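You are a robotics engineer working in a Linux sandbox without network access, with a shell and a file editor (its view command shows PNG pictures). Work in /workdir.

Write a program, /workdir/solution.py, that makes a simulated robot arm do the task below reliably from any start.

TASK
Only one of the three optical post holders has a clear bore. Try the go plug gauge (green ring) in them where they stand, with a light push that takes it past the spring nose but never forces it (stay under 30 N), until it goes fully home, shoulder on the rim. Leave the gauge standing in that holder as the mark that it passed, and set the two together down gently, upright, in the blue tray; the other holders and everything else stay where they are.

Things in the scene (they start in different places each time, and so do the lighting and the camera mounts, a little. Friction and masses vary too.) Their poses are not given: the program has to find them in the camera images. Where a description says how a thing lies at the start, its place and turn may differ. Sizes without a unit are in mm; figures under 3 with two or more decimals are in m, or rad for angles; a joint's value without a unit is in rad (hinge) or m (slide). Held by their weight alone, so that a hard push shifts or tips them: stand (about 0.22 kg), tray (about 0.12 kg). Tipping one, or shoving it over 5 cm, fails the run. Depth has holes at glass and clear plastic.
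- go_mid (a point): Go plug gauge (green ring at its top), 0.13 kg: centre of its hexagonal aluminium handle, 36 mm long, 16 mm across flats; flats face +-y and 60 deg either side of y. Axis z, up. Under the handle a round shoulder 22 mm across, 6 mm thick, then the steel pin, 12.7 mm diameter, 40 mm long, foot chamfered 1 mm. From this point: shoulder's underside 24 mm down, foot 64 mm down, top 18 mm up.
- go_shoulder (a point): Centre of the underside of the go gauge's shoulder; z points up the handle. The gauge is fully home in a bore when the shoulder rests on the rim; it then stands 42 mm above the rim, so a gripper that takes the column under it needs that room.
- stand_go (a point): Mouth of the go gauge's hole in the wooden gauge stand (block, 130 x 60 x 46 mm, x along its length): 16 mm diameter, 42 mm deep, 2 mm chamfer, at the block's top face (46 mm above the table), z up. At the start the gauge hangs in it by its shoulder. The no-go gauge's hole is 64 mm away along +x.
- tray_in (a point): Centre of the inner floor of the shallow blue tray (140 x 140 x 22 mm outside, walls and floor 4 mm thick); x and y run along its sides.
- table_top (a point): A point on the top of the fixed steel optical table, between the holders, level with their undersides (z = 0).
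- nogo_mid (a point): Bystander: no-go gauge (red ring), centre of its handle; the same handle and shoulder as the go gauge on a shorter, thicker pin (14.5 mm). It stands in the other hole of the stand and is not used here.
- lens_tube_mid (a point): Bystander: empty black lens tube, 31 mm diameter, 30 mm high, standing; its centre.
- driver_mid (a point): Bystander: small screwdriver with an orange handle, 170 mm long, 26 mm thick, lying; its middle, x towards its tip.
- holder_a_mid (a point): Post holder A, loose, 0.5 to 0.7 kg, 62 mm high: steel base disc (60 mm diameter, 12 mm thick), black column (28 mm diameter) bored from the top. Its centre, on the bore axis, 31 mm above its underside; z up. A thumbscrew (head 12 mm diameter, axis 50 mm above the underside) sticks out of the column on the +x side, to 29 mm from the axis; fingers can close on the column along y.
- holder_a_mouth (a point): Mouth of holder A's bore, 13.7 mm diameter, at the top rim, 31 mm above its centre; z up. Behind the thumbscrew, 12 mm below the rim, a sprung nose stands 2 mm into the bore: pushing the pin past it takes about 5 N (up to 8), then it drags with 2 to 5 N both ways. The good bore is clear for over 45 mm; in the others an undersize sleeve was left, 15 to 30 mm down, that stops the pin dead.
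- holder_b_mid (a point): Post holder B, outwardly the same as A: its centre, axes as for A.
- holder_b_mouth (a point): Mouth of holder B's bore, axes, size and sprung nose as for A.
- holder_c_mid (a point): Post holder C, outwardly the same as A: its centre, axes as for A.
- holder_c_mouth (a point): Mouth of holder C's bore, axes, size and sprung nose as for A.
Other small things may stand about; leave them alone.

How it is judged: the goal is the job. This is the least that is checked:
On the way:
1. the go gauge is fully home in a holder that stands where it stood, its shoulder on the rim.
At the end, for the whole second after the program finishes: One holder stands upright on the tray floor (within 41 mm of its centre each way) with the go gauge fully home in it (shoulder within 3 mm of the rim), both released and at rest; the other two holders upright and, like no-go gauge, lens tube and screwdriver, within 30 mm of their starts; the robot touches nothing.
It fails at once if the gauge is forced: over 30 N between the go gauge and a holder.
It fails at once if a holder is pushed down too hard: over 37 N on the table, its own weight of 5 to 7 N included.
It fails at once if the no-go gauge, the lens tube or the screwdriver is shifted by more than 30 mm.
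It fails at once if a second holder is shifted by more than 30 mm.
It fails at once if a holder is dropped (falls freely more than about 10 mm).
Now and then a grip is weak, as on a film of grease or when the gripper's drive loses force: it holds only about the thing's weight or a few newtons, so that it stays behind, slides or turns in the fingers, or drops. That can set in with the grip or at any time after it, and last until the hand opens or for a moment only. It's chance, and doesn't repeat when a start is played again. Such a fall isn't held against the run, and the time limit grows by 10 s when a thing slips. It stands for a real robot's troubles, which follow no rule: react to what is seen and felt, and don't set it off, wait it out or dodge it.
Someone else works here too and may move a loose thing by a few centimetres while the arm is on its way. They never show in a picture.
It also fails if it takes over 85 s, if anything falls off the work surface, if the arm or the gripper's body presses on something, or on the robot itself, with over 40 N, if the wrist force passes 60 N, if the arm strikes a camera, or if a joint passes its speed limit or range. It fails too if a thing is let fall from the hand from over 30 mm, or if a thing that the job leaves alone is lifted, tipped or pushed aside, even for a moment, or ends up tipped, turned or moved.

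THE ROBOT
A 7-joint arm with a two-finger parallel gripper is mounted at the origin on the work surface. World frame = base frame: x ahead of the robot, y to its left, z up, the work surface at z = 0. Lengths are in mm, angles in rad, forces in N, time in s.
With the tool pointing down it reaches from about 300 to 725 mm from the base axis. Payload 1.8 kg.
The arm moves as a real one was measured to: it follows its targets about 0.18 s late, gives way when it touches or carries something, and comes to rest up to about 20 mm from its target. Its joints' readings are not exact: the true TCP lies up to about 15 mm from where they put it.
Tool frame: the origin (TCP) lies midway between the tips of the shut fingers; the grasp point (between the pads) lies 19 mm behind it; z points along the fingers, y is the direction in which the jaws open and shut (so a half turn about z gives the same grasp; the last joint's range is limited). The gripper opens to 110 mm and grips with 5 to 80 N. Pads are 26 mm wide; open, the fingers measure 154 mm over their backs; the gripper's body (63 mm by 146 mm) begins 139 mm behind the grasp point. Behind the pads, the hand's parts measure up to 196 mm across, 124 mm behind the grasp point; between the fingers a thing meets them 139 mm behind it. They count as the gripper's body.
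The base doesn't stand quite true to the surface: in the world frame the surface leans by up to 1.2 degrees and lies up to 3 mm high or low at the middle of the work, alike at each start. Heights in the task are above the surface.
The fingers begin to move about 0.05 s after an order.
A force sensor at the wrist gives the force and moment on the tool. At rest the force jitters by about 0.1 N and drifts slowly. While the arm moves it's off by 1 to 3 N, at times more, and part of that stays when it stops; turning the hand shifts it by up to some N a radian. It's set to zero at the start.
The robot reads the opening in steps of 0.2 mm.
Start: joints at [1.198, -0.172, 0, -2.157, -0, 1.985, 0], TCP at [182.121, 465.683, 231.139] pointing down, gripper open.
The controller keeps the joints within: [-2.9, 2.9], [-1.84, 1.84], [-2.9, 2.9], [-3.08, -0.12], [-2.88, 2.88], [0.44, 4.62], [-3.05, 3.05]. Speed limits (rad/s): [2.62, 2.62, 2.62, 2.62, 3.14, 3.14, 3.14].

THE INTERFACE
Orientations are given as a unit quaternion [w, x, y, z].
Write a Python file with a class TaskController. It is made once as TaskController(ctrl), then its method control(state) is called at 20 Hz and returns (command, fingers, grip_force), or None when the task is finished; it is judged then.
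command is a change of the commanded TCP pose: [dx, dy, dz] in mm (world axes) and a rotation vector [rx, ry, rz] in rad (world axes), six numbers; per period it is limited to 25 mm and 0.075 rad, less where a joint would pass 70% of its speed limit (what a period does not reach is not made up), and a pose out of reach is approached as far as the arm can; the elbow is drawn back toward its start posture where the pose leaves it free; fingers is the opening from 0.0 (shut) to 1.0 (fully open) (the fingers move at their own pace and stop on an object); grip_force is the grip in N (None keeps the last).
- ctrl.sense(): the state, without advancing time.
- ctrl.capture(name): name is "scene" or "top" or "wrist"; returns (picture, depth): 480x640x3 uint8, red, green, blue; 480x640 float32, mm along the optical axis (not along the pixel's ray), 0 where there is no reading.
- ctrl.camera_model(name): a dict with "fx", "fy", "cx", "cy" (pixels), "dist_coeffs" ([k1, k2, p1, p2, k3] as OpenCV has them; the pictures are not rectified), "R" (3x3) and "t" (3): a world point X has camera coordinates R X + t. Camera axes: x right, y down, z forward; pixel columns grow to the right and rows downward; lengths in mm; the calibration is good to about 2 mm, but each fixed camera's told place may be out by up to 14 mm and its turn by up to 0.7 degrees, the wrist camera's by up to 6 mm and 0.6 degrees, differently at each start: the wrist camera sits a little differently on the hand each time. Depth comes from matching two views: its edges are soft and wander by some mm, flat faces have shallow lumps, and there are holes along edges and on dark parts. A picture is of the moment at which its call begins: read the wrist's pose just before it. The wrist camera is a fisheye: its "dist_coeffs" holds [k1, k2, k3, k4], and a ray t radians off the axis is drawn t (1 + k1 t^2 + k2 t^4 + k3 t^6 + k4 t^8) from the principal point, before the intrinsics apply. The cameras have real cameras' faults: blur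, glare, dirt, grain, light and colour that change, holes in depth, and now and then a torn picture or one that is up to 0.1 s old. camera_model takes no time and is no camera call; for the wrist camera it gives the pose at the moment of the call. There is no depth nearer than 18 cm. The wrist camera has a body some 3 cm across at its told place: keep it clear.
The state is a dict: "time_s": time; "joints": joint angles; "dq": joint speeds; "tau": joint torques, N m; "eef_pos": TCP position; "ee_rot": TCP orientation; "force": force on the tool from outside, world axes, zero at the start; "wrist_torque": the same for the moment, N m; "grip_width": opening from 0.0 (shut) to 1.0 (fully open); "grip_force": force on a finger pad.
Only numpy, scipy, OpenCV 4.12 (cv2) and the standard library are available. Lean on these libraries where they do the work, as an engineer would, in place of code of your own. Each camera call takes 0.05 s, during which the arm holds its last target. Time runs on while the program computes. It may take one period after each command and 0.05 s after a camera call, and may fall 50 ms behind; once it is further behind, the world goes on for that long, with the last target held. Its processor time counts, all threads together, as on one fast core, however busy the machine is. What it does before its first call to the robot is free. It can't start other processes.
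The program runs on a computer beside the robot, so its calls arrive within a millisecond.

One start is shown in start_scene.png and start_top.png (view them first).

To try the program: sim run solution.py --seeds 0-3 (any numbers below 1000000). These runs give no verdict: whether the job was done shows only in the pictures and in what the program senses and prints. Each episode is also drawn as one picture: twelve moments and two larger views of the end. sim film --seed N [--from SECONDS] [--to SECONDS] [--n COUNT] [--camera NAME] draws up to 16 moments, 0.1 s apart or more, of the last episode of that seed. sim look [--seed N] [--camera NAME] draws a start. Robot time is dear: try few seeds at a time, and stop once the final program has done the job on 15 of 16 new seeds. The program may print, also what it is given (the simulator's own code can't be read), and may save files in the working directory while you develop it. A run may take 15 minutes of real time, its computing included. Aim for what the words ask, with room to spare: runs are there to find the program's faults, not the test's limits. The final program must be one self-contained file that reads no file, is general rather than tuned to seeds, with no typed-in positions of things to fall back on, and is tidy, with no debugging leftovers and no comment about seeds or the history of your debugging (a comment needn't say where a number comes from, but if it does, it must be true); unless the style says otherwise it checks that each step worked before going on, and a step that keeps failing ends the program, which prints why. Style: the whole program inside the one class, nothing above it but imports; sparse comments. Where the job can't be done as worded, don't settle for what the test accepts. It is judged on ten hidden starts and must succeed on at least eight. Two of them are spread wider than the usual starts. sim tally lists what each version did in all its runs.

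```bash
cd /workdir; ls -la; sim --help; nproc; python3 -V
```

View /workdir/start_scene.png

View /workdir/start_top.png

```text
total 808
drwxr-xr-x  3 agent agent   4096 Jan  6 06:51 .
drwxr-xr-x 23 root  root    4096 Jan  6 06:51 ..
drwxr-xr-x  2 agent agent   4096 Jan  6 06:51 pics
-rw-r--r--  1 agent agent 522564 Jan  1  1970 start_scene.png
-rw-r--r--  1 agent agent 288906 Jan  1  1970 start_top.png
usage: sim [-h] {run,look,film,tally} ...

positional arguments:
  {run,look,film,tally}

options:
  -h, --help            show this help message and exit
4
Python 3.13.15
```

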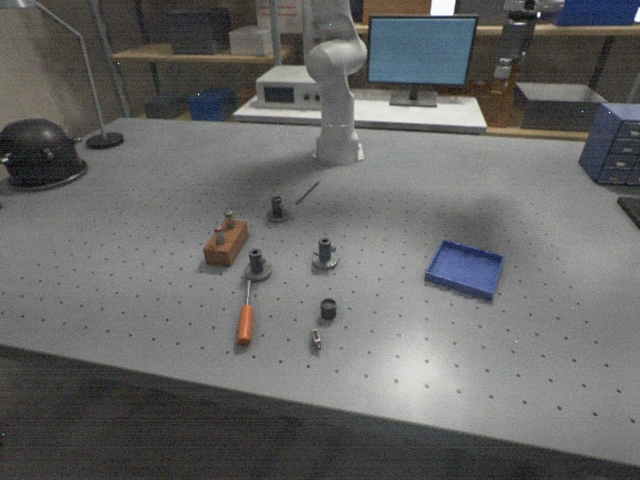

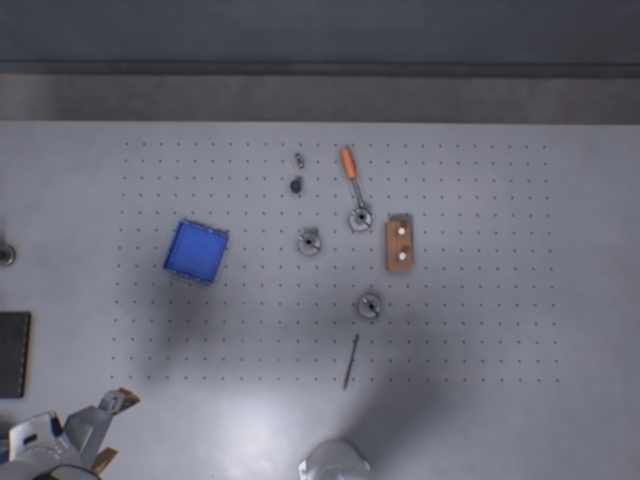

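```bash
cd /workdir; for c in run look film tally; do sim $c --help; done; ls pics; sim look --seed 1 --camera wrist; python3 -c "import matplotlib; print(1)"; python3 -c "import cv2,scipy;print(cv2.__version__,scipy.__version__)"; pip list 2>/dev/null
```

```text
usage: sim run [-h] [--seeds SEEDS] [--film] program

positional arguments:
  program

options:
  -h, --help     show this help message and exit
  --seeds SEEDS
  --film
usage: sim look [-h] [--seed SEED] [--camera CAMERA]

options:
  -h, --help       show this help message and exit
  --seed SEED
  --camera CAMERA
usage: sim film [-h] [--seed SEED] [--from START] [--to STOP] [--n N]
                [--camera CAMERA]

options:
  -h, --help       show this help message and exit
  --seed SEED
  --from START
  --to STOP
  --n N
  --camera CAMERA
usage: sim tally [-h] [program]

positional arguments:
  program

options:
  -h, --help  show this help message and exit
picture: /workdir/pics/look_1.png
4.12.0 1.16.1
Traceback (most recent call last):
  File "<string>", line 1, in <module>
    import matplotlib; print(1)
    ^^^^^^^^^^^^^^^^^
ModuleNotFoundError: No module named 'matplotlib'
```

View /workdir/pics/look_1.png

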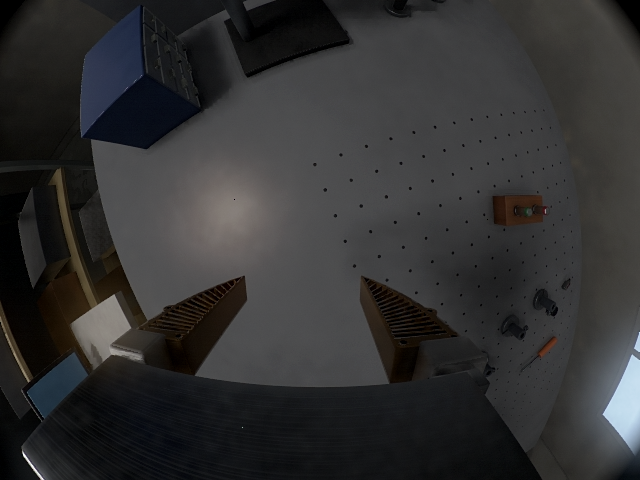

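```bash
cd /workdir; mkdir -p dev data; cat > dev/probe0.py <<'E'
import numpy as np, pickle, time, os
class TaskController:
    def __init__(s, ctrl):
        s.c=ctrl
        d={'st':ctrl.sense()}
        for n in ['top','scene','wrist']:
            d[n]=[(ctrl.camera_model(n),)+tuple(ctrl.capture(n)) for _ in range(3)]
        k=0
        while os.path.exists(f'/workdir/data/start{k}.pkl'): k+=1
        pickle.dump(d,open(f'/workdir/data/start{k}.pkl','wb'))
        if k==0:
            print(d['st'])
            for n in ['top','scene','wrist']: print(n,d[n][0][0])
    def control(s,st): return None
E
time sim run dev/probe0.py --seeds 0-7; ls data pics
```

```text
seed 0: ran (1.75 s)
  peaks (forces smoothed over 0.04 s; joint_speed as a share of its limit): {'wrist_N': 0.03, 'joint_speed': 0.0}
seed 1: ran (1.75 s)
  peaks (forces smoothed over 0.04 s; joint_speed as a share of its limit): {'wrist_N': 0.03, 'joint_speed': 0.0}
  printed:
    {'time_s': 0.0, 'joints': array([ 1.19800157e+00, -1.69363486e-01,  1.73849278e-06, -2.15744599e+00,
            2.49395951e-06,  1.98528512e+00, -3.95895629e-06]), 'dq': array([-0.00084662,  0.00031707,  0.00115544,  0.00070368,  0.0006455 ,
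            0.00073708,  0.00022273]), 'tau': array([-2.24683201e-01, -2.71157017e+01, -3.97615269e-01,  2.55220172e+01,
            7.80839079e-01,  2.75198058e+00,  1.76010510e-02]), 'eef_pos': array([181.95070536, 465.25387843, 229.6326851 ]), 'ee_rot': array([ 7.87782348e-04,  8.25897280e-01,  5.63818877e-01, -1.15573693e-03]), 'force': array([0., 0., 0.]), 'wrist_torque': array([ 0.00464233, -0.01062143,  0.00314246]), 'grip_force': 0.0, 'grip_width': 1.0}
    top {'fx': 439.7733333333333, 'fy': 439.7733333333333, 'cx': 319.5, 'cy': 239.5, 'dist_coeffs': array([-0.05,  0.06,  0.  ,  0.  ,  0.  ]), 'R': array([[-0.0201568 , -0.99979253,  0.002933  ],
           [-0.99474033,  0.0197601 , -0.10050475],
           [ 0.10042595, -0.00494343, -0.99493226]]), 't': array([  58.33722808,  577.82462246, 1171.97598757])}
    scene {'fx': 391.31, 'fy': 390.74, 'cx': 316.67, 'cy': 237.13, 'dist_coeffs': array([-0.05383,  0.0624 ,  0.00013,  0.00065, -0.02057]), 'R': array([[-0.20918654,  0.97787313,  0.00226637],
           [ 0.55799891,  0.12126972, -0.82093293],
           [-0.80304309, -0.17046349, -0.57102013]]), 't': array([  77.90879932, -283.79911339, 1360.94901034])}
    wrist {'fx': 247.69600000000003, 'fy': 247.84000000000003, 'cx': 322.44, 'cy': 260.308, 'dist_coeffs': array([-0.02382,  0.00268, -0.0012 , -0.0003 ]), 'R': array([[ 9.31276685e-01, -3.64312431e-01, -4.33485106e-04],
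           [-3.54053424e-01, -9.05331117e-01,  2.34567136e-01],
           [-8.58481712e-02, -2.18293428e-01, -9.72099825e-01]]), 't': array([-15.93157896, 455.71855836, 573.39180671])}
seed 2: ran (1.75 s)
  peaks (forces smoothed over 0.04 s; joint_speed as a share of its limit): {'wrist_N': 0.03, 'joint_speed': 0.0}
seed 3: ran (1.75 s)
  peaks (forces smoothed over 0.04 s; joint_speed as a share of its limit): {'wrist_N': 0.03, 'joint_speed': 0.0}
seed 4: ran (1.75 s)
  peaks (forces smoothed over 0.04 s; joint_speed as a share of its limit): {'wrist_N': 0.03, 'joint_speed': 0.0}
seed 5: ran (1.75 s)
  peaks (forces smoothed over 0.04 s; joint_speed as a share of its limit): {'wrist_N': 0.03, 'joint_speed': 0.0}
seed 6: ran (1.75 s)
  peaks (forces smoothed over 0.04 s; joint_speed as a share of its limit): {'wrist_N': 0.03, 'joint_speed': 0.0}
seed 7: ran (1.75 s)
  peaks (forces smoothed over 0.04 s; joint_speed as a share of its limit): {'wrist_N': 0.03, 'joint_speed': 0.0}
8 run
data:
start0.pkl
start1.pkl
start2.pkl
start3.pkl
start4.pkl
start5.pkl
start6.pkl
start7.pkl

pics:
look_1.png

real	0m34.318s
user	0m0.033s
sys	0m0.007s
```

```bash
cd /workdir; cat > dev/v0.py <<'E'
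import pickle,numpy as np,cv2
from scipy.spatial.transform import Rotation as Ro
np.set_printoptions(precision=3,suppress=True)
ims=[];dm=[]
for k in range(8):
    d=pickle.load(open(f'data/start{k}.pkl','rb'))
    m,im,dp=d['top'][0]
    ims.append(cv2.resize(im[100:420,80:560,::-1],None,fx=1.0,fy=1.0))
    st=d['st'];q=st['ee_rot'];R=Ro.from_quat(q,scalar_first=True).as_matrix()
    w=d['wrist'][0][0]; C=-w['R'].T@w['t']
    print(R.T@(C-st['eef_pos']), (R.T@w['R'].T).ravel(), -m['R'].T@m['t'],w['fx'])
    if k==0:
        a=[]
        for n in ['top','scene','wrist']:
            m,im,dp=d[n][0]
            H,W=dp.shape
            uv=np.stack(np.meshgrid(np.arange(W),np.arange(H)),-1).reshape(-1,1,2).astype(np.float64)
            K=np.array([[m['fx'],0,m['cx']],[0,m['fy'],m['cy']],[0,0,1]])
            xy=(cv2.fisheye.undistortPoints if n=='wrist' else cv2.undistortPoints)(uv,K,m['dist_coeffs']).reshape(H,W,2)
            P=(np.dstack([xy,np.ones((H,W))])*dp[...,None]-m['t'])@m['R']
            z=cv2.applyColorMap(np.clip((P[...,2]+30)*2,0,255).astype(np.uint8),cv2.COLORMAP_TURBO);z[dp==0]=0
            a.append(np.vstack([im[...,::-1],z]))
        cv2.imwrite('pics/a.png',np.hstack(a))
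cv2.imwrite('pics/b.png',np.vstack([np.hstack(ims[:4]),np.hstack(ims[4:])]))
E
python3 dev/v0.py
```

View /workdir/pics/a.png

View /workdir/pics/b.png

```text
[  77.316   16.186 -221.075] [-0.    -0.973 -0.232  1.    -0.    -0.     0.    -0.232  0.973] [ 458.265   52.701 1223.94 ] 247.69600000000003
[  77.317   16.185 -221.072] [-0.    -0.973 -0.232  1.     0.    -0.     0.    -0.232  0.973] [ 489.838   49.973 1236.428] 247.69600000000003
[  77.316   16.192 -221.065] [-0.    -0.973 -0.232  1.    -0.    -0.     0.    -0.232  0.973] [ 476.722   65.503 1239.424] 247.69600000000003
[  77.318   16.188 -221.071] [-0.    -0.973 -0.232  1.     0.    -0.     0.    -0.232  0.973] [ 486.379   39.275 1208.392] 247.69600000000003
[  77.312   16.191 -221.068] [-0.    -0.973 -0.232  1.    -0.    -0.     0.    -0.232  0.973] [ 462.426   39.189 1221.599] 247.69600000000003
[  77.323   16.187 -221.074] [-0.    -0.973 -0.232  1.    -0.    -0.     0.    -0.232  0.973] [ 474.058   61.221 1212.287] 247.69600000000003
[  77.316   16.179 -221.066] [-0.    -0.973 -0.232  1.     0.    -0.     0.    -0.232  0.973] [ 497.485   37.346 1220.319] 247.69600000000003
[  77.32    16.181 -221.083] [-0.    -0.973 -0.232  1.     0.    -0.     0.    -0.232  0.973] [ 455.178   39.469 1208.933] 247.69600000000003
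```

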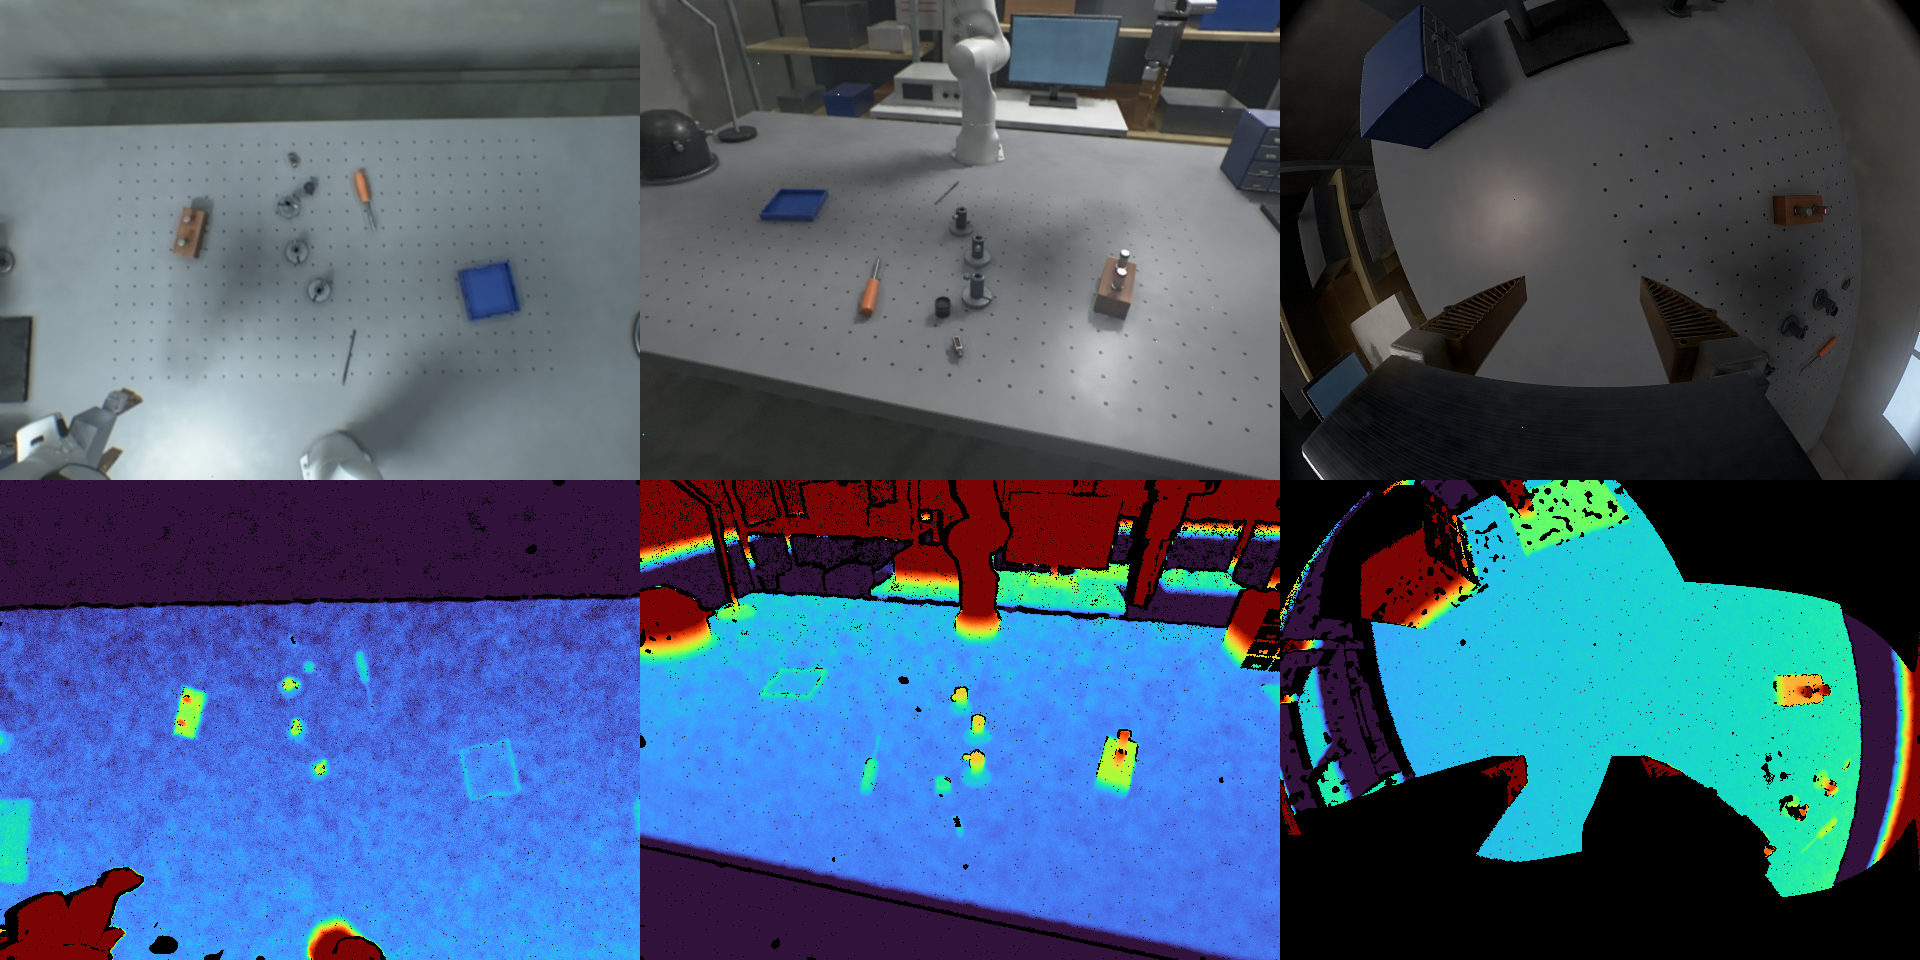

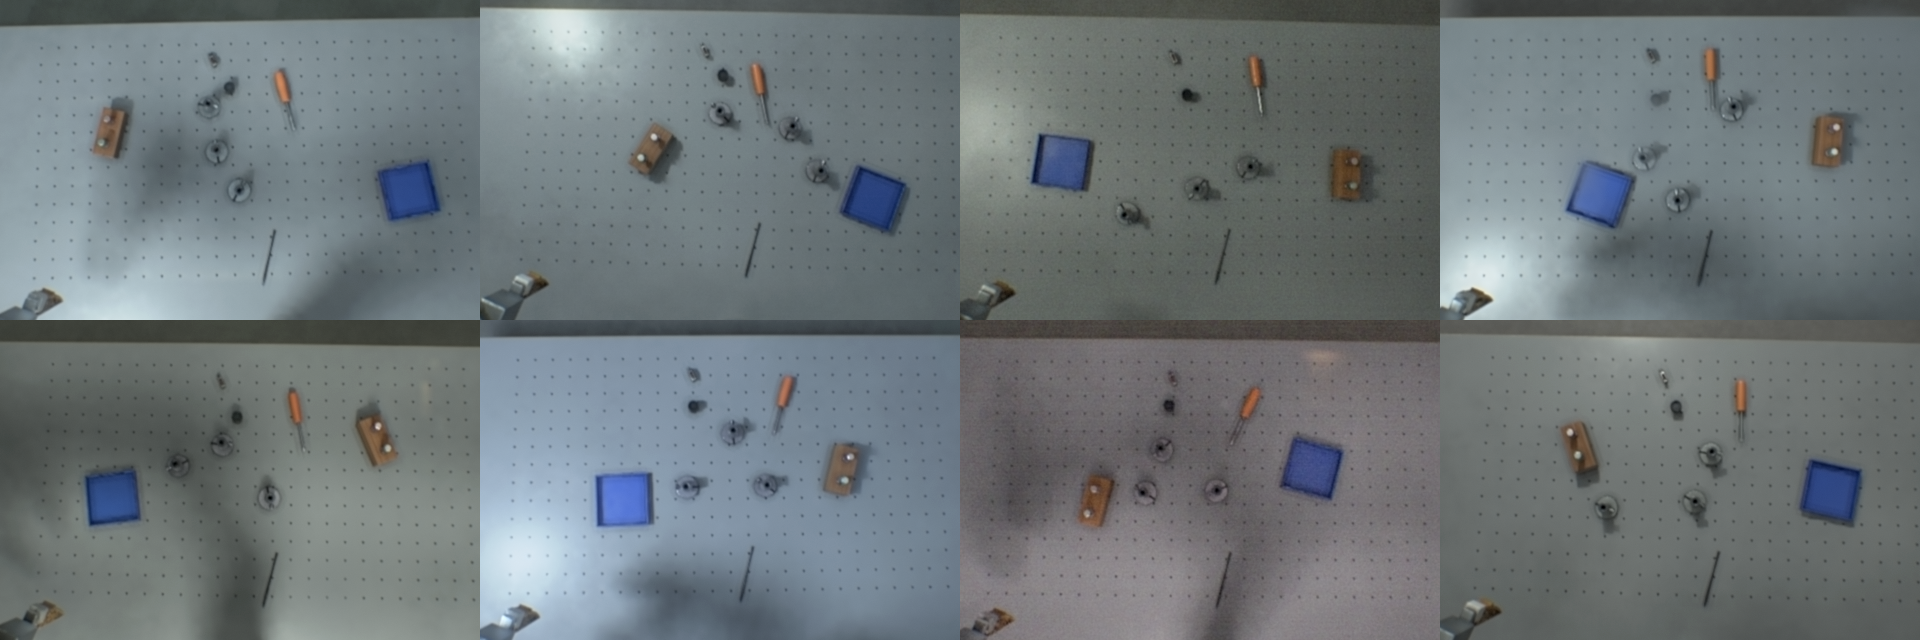

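```bash
cd /workdir; cat > dev/coarse.py <<'E'
import pickle,numpy as np,cv2
def rays(m,fish):
    uv=np.stack(np.meshgrid(np.arange(640),np.arange(480)),-1).reshape(-1,1,2).astype(np.float64)
    K=np.array([[m['fx'],0,m['cx']],[0,m['fy'],m['cy']],[0,0,1]])
    xy=(cv2.fisheye.undistortPoints if fish else cv2.undistortPoints)(uv,K,m['dist_coeffs']).reshape(480,640,2)
    return np.dstack([xy,np.ones((480,640))]).astype(np.float32)
def hmap(frames):
    m=frames[0][0]
    D=np.array([f[2] for f in frames]);n=(D>0).sum(0);dp=D.sum(0)/np.maximum(n,1)
    im=np.median([f[1] for f in frames],0).astype(np.uint8)
    P=(rays(m,0)*dp[...,None]-m['t'])@m['R']
    roi=(n>0)&(P[...,0]>230)&(P[...,0]<800)&(abs(P[...,1])<560)
    Q=P[roi&(abs(P[...,2])<40)][::7]
    A=np.c_[Q[:,:2],np.ones(len(Q))];k=np.ones(len(Q),bool)
    for th in (10,6,5):
        c=np.linalg.lstsq(A[k],Q[k,2],rcond=None)[0];k=abs(A@c-Q[:,2])<th
    h=P[...,2]-P[...,:2]@c[:2]-c[2]
    return im,P,h,roi,c
if __name__=='__main__':
    np.set_printoptions(precision=3,suppress=True)
    out=[]
    for k in range(8):
        d=pickle.load(open(f'data/start{k}.pkl','rb'))
        col=[]
        for n in ['top','scene']:
            im,P,h,roi,c=hmap(d[n]);print(k,n,c)
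            z=cv2.applyColorMap(np.clip((h+10)*2.5,0,255).astype(np.uint8),cv2.COLORMAP_TURBO);z[~roi]=0
            col.append(z[130:380,80:560])
            nn,lab,stt,_=cv2.connectedComponentsWithStats((roi&(h>25)&(h<120)).astype(np.uint8))
            for i in range(1,nn):
                if stt[i,4]>10: print('   ',stt[i,4],np.median(P[lab==i],0),np.percentile(h[lab==i],90).round(),im[lab==i].mean(0).round())
        out.append(np.vstack(col))
    cv2.imwrite('pics/b.png',np.vstack([np.hstack(out[:4]),np.hstack(out[4:])]))
E
python3 dev/coarse.py
```

View /workdir/pics/b.png

```text
0 top [-0.015 -0.001 -5.083]
    56 [745.229 -73.117  10.33 ] 29.0 [189. 128.  92.]
    20 [729.301  70.244   9.964] 27.0 [53. 62. 68.]
    169 [678.395 127.973  30.45 ] 55.0 [80. 91. 97.]
    1126 [606.612 402.871  31.667] 63.0 [110.  93.  80.]
    160 [556.652 113.339  29.554] 52.0 [74. 85. 90.]
    139 [447.283  48.013  30.689] 51.0 [68. 80. 86.]
0 scene [-0.01  -0.005 -0.578]
    203 [471.185  29.924  42.393] 58.0 [56. 59. 62.]
    222 [579.694  90.926  42.305] 58.0 [60. 63. 68.]
    1641 [650.956 377.263  36.901] 73.0 [121. 106. 100.]
    307 [700.967 108.123  41.354] 59.0 [62. 67. 73.]
    67 [742.763 -97.924  18.686] 27.0 [177. 109.  76.]
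    46 [755.685  56.893  17.789] 27.0 [45. 48. 50.]
1 top [-0.014 -0.018 14.539]
    49 [746.638 -54.936  31.032] 28.0 [167. 115.  84.]
    19 [750.129  42.153  29.319] 27.0 [41. 48. 51.]
    120 [649.449  48.497  47.566] 53.0 [68. 76. 80.]
    156 [ 612.507 -153.4     54.224] 55.0 [67. 74. 79.]
    1125 [539.661 231.941  48.149] 60.0 [103.  91.  79.]
    170 [ 492.894 -229.326   58.775] 56.0 [63. 70. 74.]
1 scene [-0.009 -0.014  0.259]
    174 [ 502.611 -214.186   44.155] 60.0 [73. 75. 80.]
    1388 [563.876 242.433  37.414] 69.0 [119.  93.  76.]
    238 [ 619.301 -137.233   42.651] 59.0 [73. 74. 79.]
    275 [656.969  59.885  42.248] 59.0 [73. 73. 77.]
    88 [747.119 -45.299  20.477] 27.0 [205. 119.  73.]
    23 [765.219  50.997  18.591] 27.0 [53. 52. 53.]
2 top [-0.007 -0.007 14.164]
    12 [ 773.829 -136.179   35.624] 28.0 [123.  79.  50.]
    1126 [ 508.746 -373.93    59.623] 64.0 [84. 64. 44.]
    146 [ 525.309 -112.874   54.466] 53.0 [57. 61. 59.]
    144 [464.101  34.59   52.415] 49.0 [61. 65. 62.]
    125 [391.234 219.619  54.174] 54.0 [58. 63. 61.]
2 scene [-0.012  0.001 -1.476]
    967 [ 515.229 -365.219   37.403] 67.0 [114.  94.  81.]
    183 [384.643 226.141  39.367] 60.0 [70. 72. 76.]
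    156 [455.382  42.282  35.772] 57.0 [67. 70. 73.]
    197 [ 517.545 -100.684   37.61 ] 58.0 [77. 79. 82.]
    26 [720.058  71.694  15.23 ] 26.0 [44. 45. 46.]
3 top [-0.014 -0.008 12.114]
    159 [ 679.353 -110.599   50.129] 55.0 [78. 88. 92.]
    1188 [ 586.198 -370.293   51.897] 64.0 [110.  91.  73.]
    142 [550.093 122.594  45.545] 50.0 [ 86.  97. 103.]
    147 [439.12   33.102  46.564] 50.0 [76. 86. 90.]
3 scene [-0.019 -0.001 20.443]
    1211 [ 588.098 -371.899   55.235] 67.0 [130. 101.  81.]
    181 [426.997  30.299  61.232] 61.0 [78. 81. 84.]
    212 [538.166 119.393  60.096] 59.0 [81. 82. 85.]
    229 [ 670.769 -115.57    58.016] 59.0 [75. 78. 81.]
    23 [700.181  91.524  32.839] 27.0 [52. 54. 54.]
    40 [784.149 -63.901  31.554] 27.0 [210. 133.  86.]
4 top [-0.014 -0.006 -7.234]
    21 [ 727.747 -107.149   10.188] 29.0 [161. 101.  69.]
    1105 [ 647.456 -326.602   30.777] 59.0 [116.  94.  73.]
    159 [633.772 100.819  27.57 ] 52.0 [62. 66. 66.]
    148 [571.051 225.512  28.218] 53.0 [55. 58. 58.]
    150 [484.262 -32.599  29.54 ] 51.0 [73. 77. 78.]
4 scene [-0.02  -0.011 23.59 ]
    179 [493.403 -38.657  59.942] 59.0 [74. 77. 83.]
    1274 [ 675.447 -321.592   59.497] 70.0 [116.  93.  81.]
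    272 [579.337 218.394  57.574] 61.0 [59. 60. 64.]
    284 [639.136  91.335  56.181] 57.0 [75. 75. 78.]
    66 [ 742.485 -109.776   35.866] 26.0 [204. 144. 120.]
    59 [719.959  52.554  35.2  ] 28.0 [86. 89. 91.]
5 top [-0.013 -0.008 -0.261]
    49 [ 775.528 -163.138   17.396] 28.0 [168. 110.  87.]
    14 [730.273  93.872  15.426] 27.0 [42. 51. 61.]
    144 [659.03   -8.371  36.327] 53.0 [ 77.  88. 103.]
    1144 [ 542.282 -301.373   41.261] 65.0 [110.  98.  90.]
    164 [511.625 -94.041  39.077] 53.0 [ 79.  89. 104.]
    121 [508.038 123.083  32.488] 49.0 [ 82.  94. 113.]
5 scene [-0.016 -0.016 18.25 ]
    1198 [ 575.119 -302.35    59.41 ] 66.0 [101.  79.  62.]
    191 [527.305 -99.665  55.986] 58.0 [57. 57. 60.]
    223 [522.349 112.45   54.277] 58.0 [74. 76. 79.]
    273 [672.841 -12.54   57.75 ] 59.0 [65. 66. 68.]
    37 [747.311  92.256  30.524] 27.0 [40. 41. 41.]
6 top [-0.01  -0.016  1.626]
    171 [617.149 129.694  38.529] 54.0 [65. 60. 64.]
    1166 [474.444 300.206  37.796] 62.0 [107.  78.  61.]
    142 [508.737 -23.153  37.548] 52.0 [71. 65. 70.]
    149 [505.828 173.432  39.476] 54.0 [67. 63. 67.]
6 scene [-0.006 -0.007  4.076]
    1140 [512.34  301.515  45.609] 71.0 [131. 115. 108.]
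    230 [525.857 -19.571  47.961] 61.0 [80. 83. 87.]
    235 [517.231 173.53   45.886] 58.0 [101. 104. 110.]
    288 [635.421 131.487  46.691] 60.0 [88. 92. 97.]
    18 [ 773.924 -114.818   26.204] 26.0 [179. 120.  90.]
    15 [ 794.007 -126.059   25.915] 26.0 [180. 119.  90.]
7 top [-0.002 -0.011 -1.303]
    22 [ 785.626 -115.019   24.491] 28.0 [174. 114.  77.]
    1127 [612.836 322.336  38.8  ] 64.0 [101.  83.  68.]
    153 [608.751 -37.418  42.328] 53.0 [71. 76. 75.]
    147 [477.191   1.551  40.104] 51.0 [68. 72. 71.]
    182 [451.387 244.8    39.805] 54.0 [73. 77. 75.]
7 scene [-0.018 -0.007 13.734]
    209 [474.306  18.867  50.116] 59.0 [58. 60. 65.]
    236 [451.786 255.374  52.002] 60.0 [59. 61. 66.]
    275 [604.884 -23.392  50.387] 59.0 [59. 61. 66.]
    1922 [631.405 335.057  46.393] 68.0 [93. 75. 66.]
    31 [ 734.578 -102.775   26.865] 26.0 [152.  93.  62.]
    48 [ 779.982 -104.794   26.411] 26.0 [157.  95.  61.]
    33 [735.358  81.167  26.411] 28.0 [44. 47. 50.]
```

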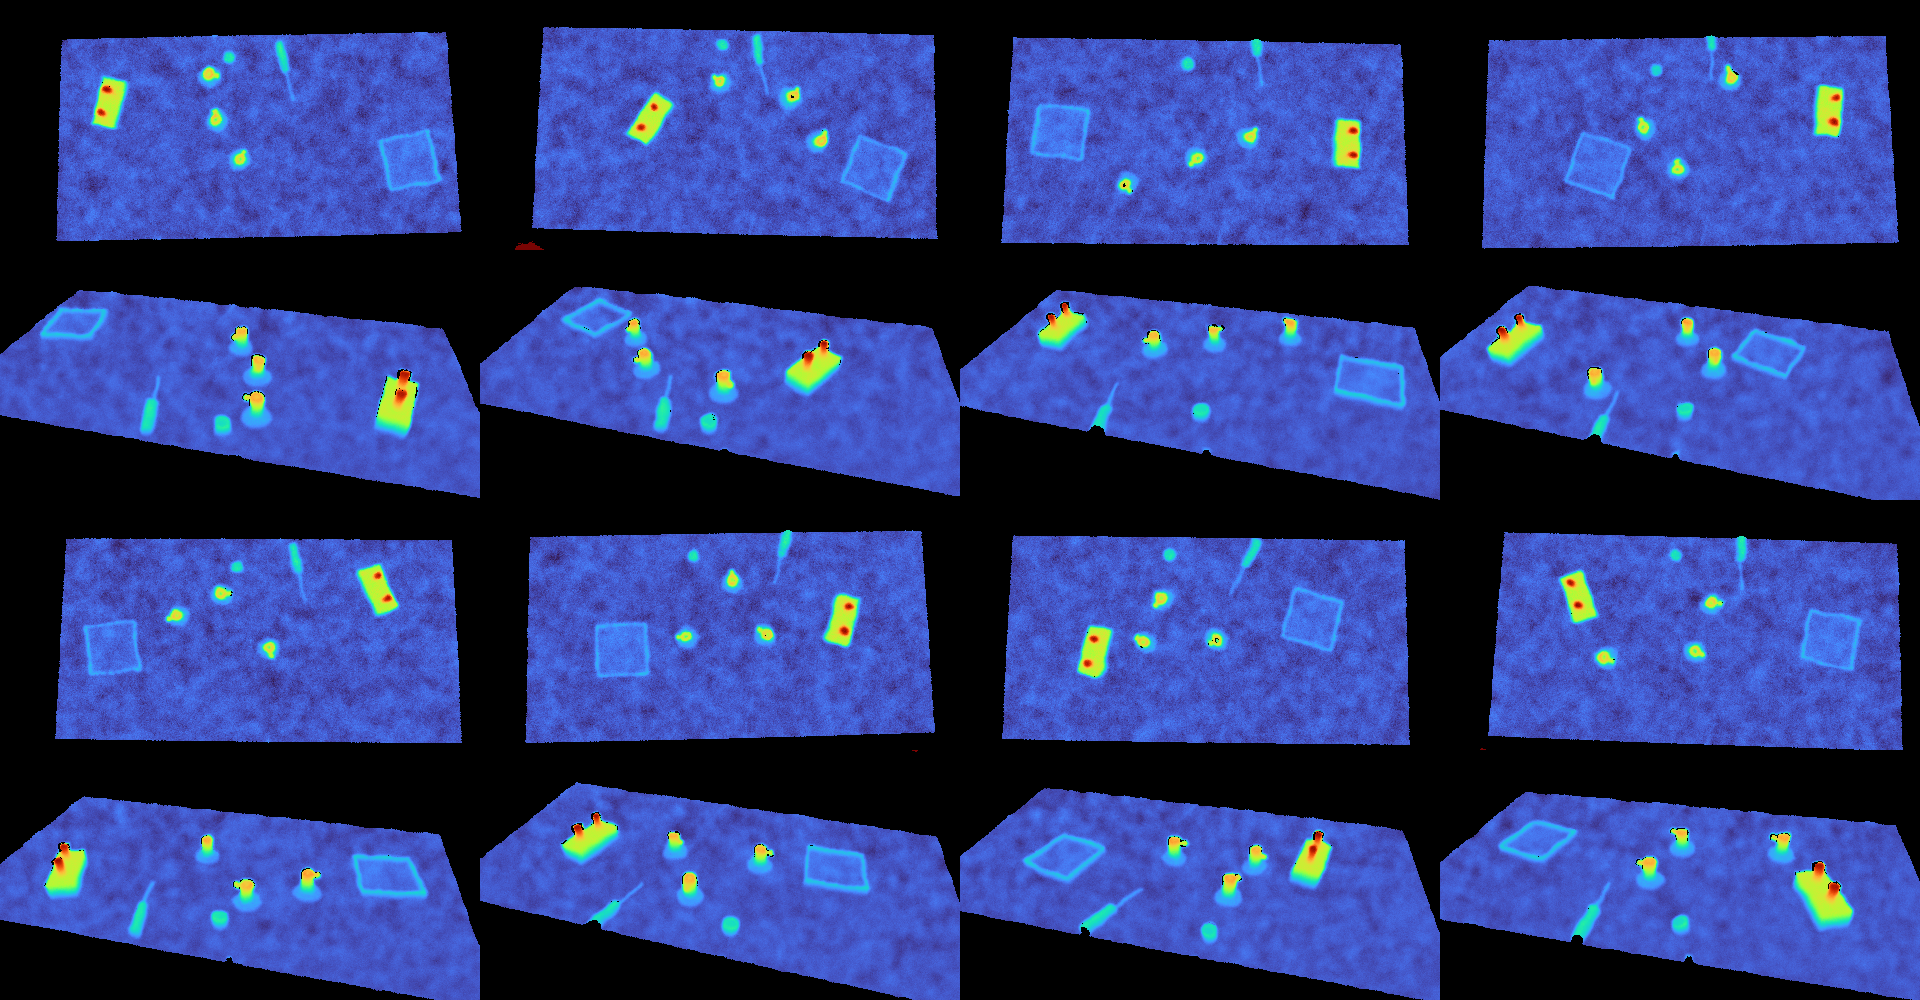

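```bash
cd /workdir; cat > dev/probe1.py <<'E'
import numpy as np, pickle, os, cv2, sys
from scipy.spatial.transform import Rotation as Ro
E
sed -n '2,/^if __name/p' dev/coarse.py | head -n -1 >> dev/probe1.py
cat >> dev/probe1.py <<'E'
def down(yaw): return Ro.from_euler('z',yaw)*Ro.from_euler('x',np.pi)
class TaskController:
    def __init__(s, ctrl):
        s.c=ctrl; s.st=ctrl.sense(); s.log=[]; s.frames=[]; s.open=1.0
        s.p=s.st['eef_pos'].copy(); s.r=Ro.from_quat(s.st['ee_rot'],scalar_first=True)
        s.g=s.run()
    def control(s,st):
        s.st=st; s.log.append((st,s.p.copy(),s.r.as_quat()))
        try: return next(s.g)
        except StopIteration:
            pickle.dump((s.log,s.frames),open(f'/workdir/data/fly_{int(s.H[0][0])}.pkl','wb')); return None
    def step(s,p,r):
        d=np.r_[p-s.p,(r*s.r.inv()).as_rotvec()]; s.p=p.copy(); s.r=r
        return d,s.open,40
    def move(s,p,r,T,wait=0.6):
        p=np.array(p,float);p0=s.p.copy(); r0=s.r; w=(r*r0.inv()).as_rotvec(); n=int(T*20)
        for i in range(1,n+1):
            u=i/n; u=u*u*(3-2*u)
            yield s.step(p0+u*(p-p0),Ro.from_rotvec(u*w)*r0)
        for i in range(int(wait*20)): yield s.step(p,r)
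    def snap(s,tag):
        st=s.c.sense(); m=s.c.camera_model('wrist'); s.frames.append((tag,st,m)+tuple(s.c.capture('wrist')))
    def run(s):
        im,P,h,roi,c=hmap([(s.c.camera_model('top'),)+tuple(s.c.capture('top')) for _ in range(2)])
        nn,lab,stt,_=cv2.connectedComponentsWithStats((roi&(h>35)&(h<120)).astype(np.uint8))
        s.H=H=[]
        for i in range(1,nn):
            if stt[i,4]>500:
                Q=P[(lab==i)&(h>65)]; G=Q[Q[:,0]<Q[:,0].mean()].mean(0)
            elif stt[i,4]>40: H.append(np.median(P[lab==i],0))
        yield from s.move([G[0],G[1],150],down(0),2.0,1.0); s.snap('g150')
        s.open=0.5
        yield from s.move([G[0],G[1],115],down(0),.5); s.snap('g115')
        s.open=0.0
        yield from s.move([G[0],G[1],115],down(0),.5); s.snap('g115shut')
        s.open=0.15
        yield from s.move([G[0],G[1],115],down(1.2),1.5); s.snap('g115r')
        for a in H:
            yield from s.move([a[0],a[1],130],down(0),1.6); s.snap('h130')
            yield from s.move([a[0],a[1],95],down(0),.5); s.snap('h95')
        for ax in range(3):
            for sg in (1,-1,1):
                p=s.p.copy();p[ax]+=sg*12
                p0=s.p.copy()
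                for i in range(1,25): yield s.step(p0+(p-p0)*i/24,s.r)
                for i in range(8): yield s.step(p,s.r)
E
sim run dev/probe1.py --seeds 0-1; ls data
```

```text
seed 0: ran (33.5 s)
  peaks (forces smoothed over 0.04 s; joint_speed as a share of its limit): {'wrist_N': 2.45, 'joint_speed': 0.51}
seed 1: ran (33.57 s, 0.07 s of it while the program computed)
  peaks (forces smoothed over 0.04 s; joint_speed as a share of its limit): {'wrist_N': 1.17, 'joint_speed': 0.36}
seed 0 drawn, picture: /workdir/pics/film_10_0.png
seed 1 drawn, picture: /workdir/pics/film_10_1.png
2 run
fly_678.pkl
fly_680.pkl
start0.pkl
start1.pkl
start2.pkl
start3.pkl
start4.pkl
start5.pkl
start6.pkl
start7.pkl
```

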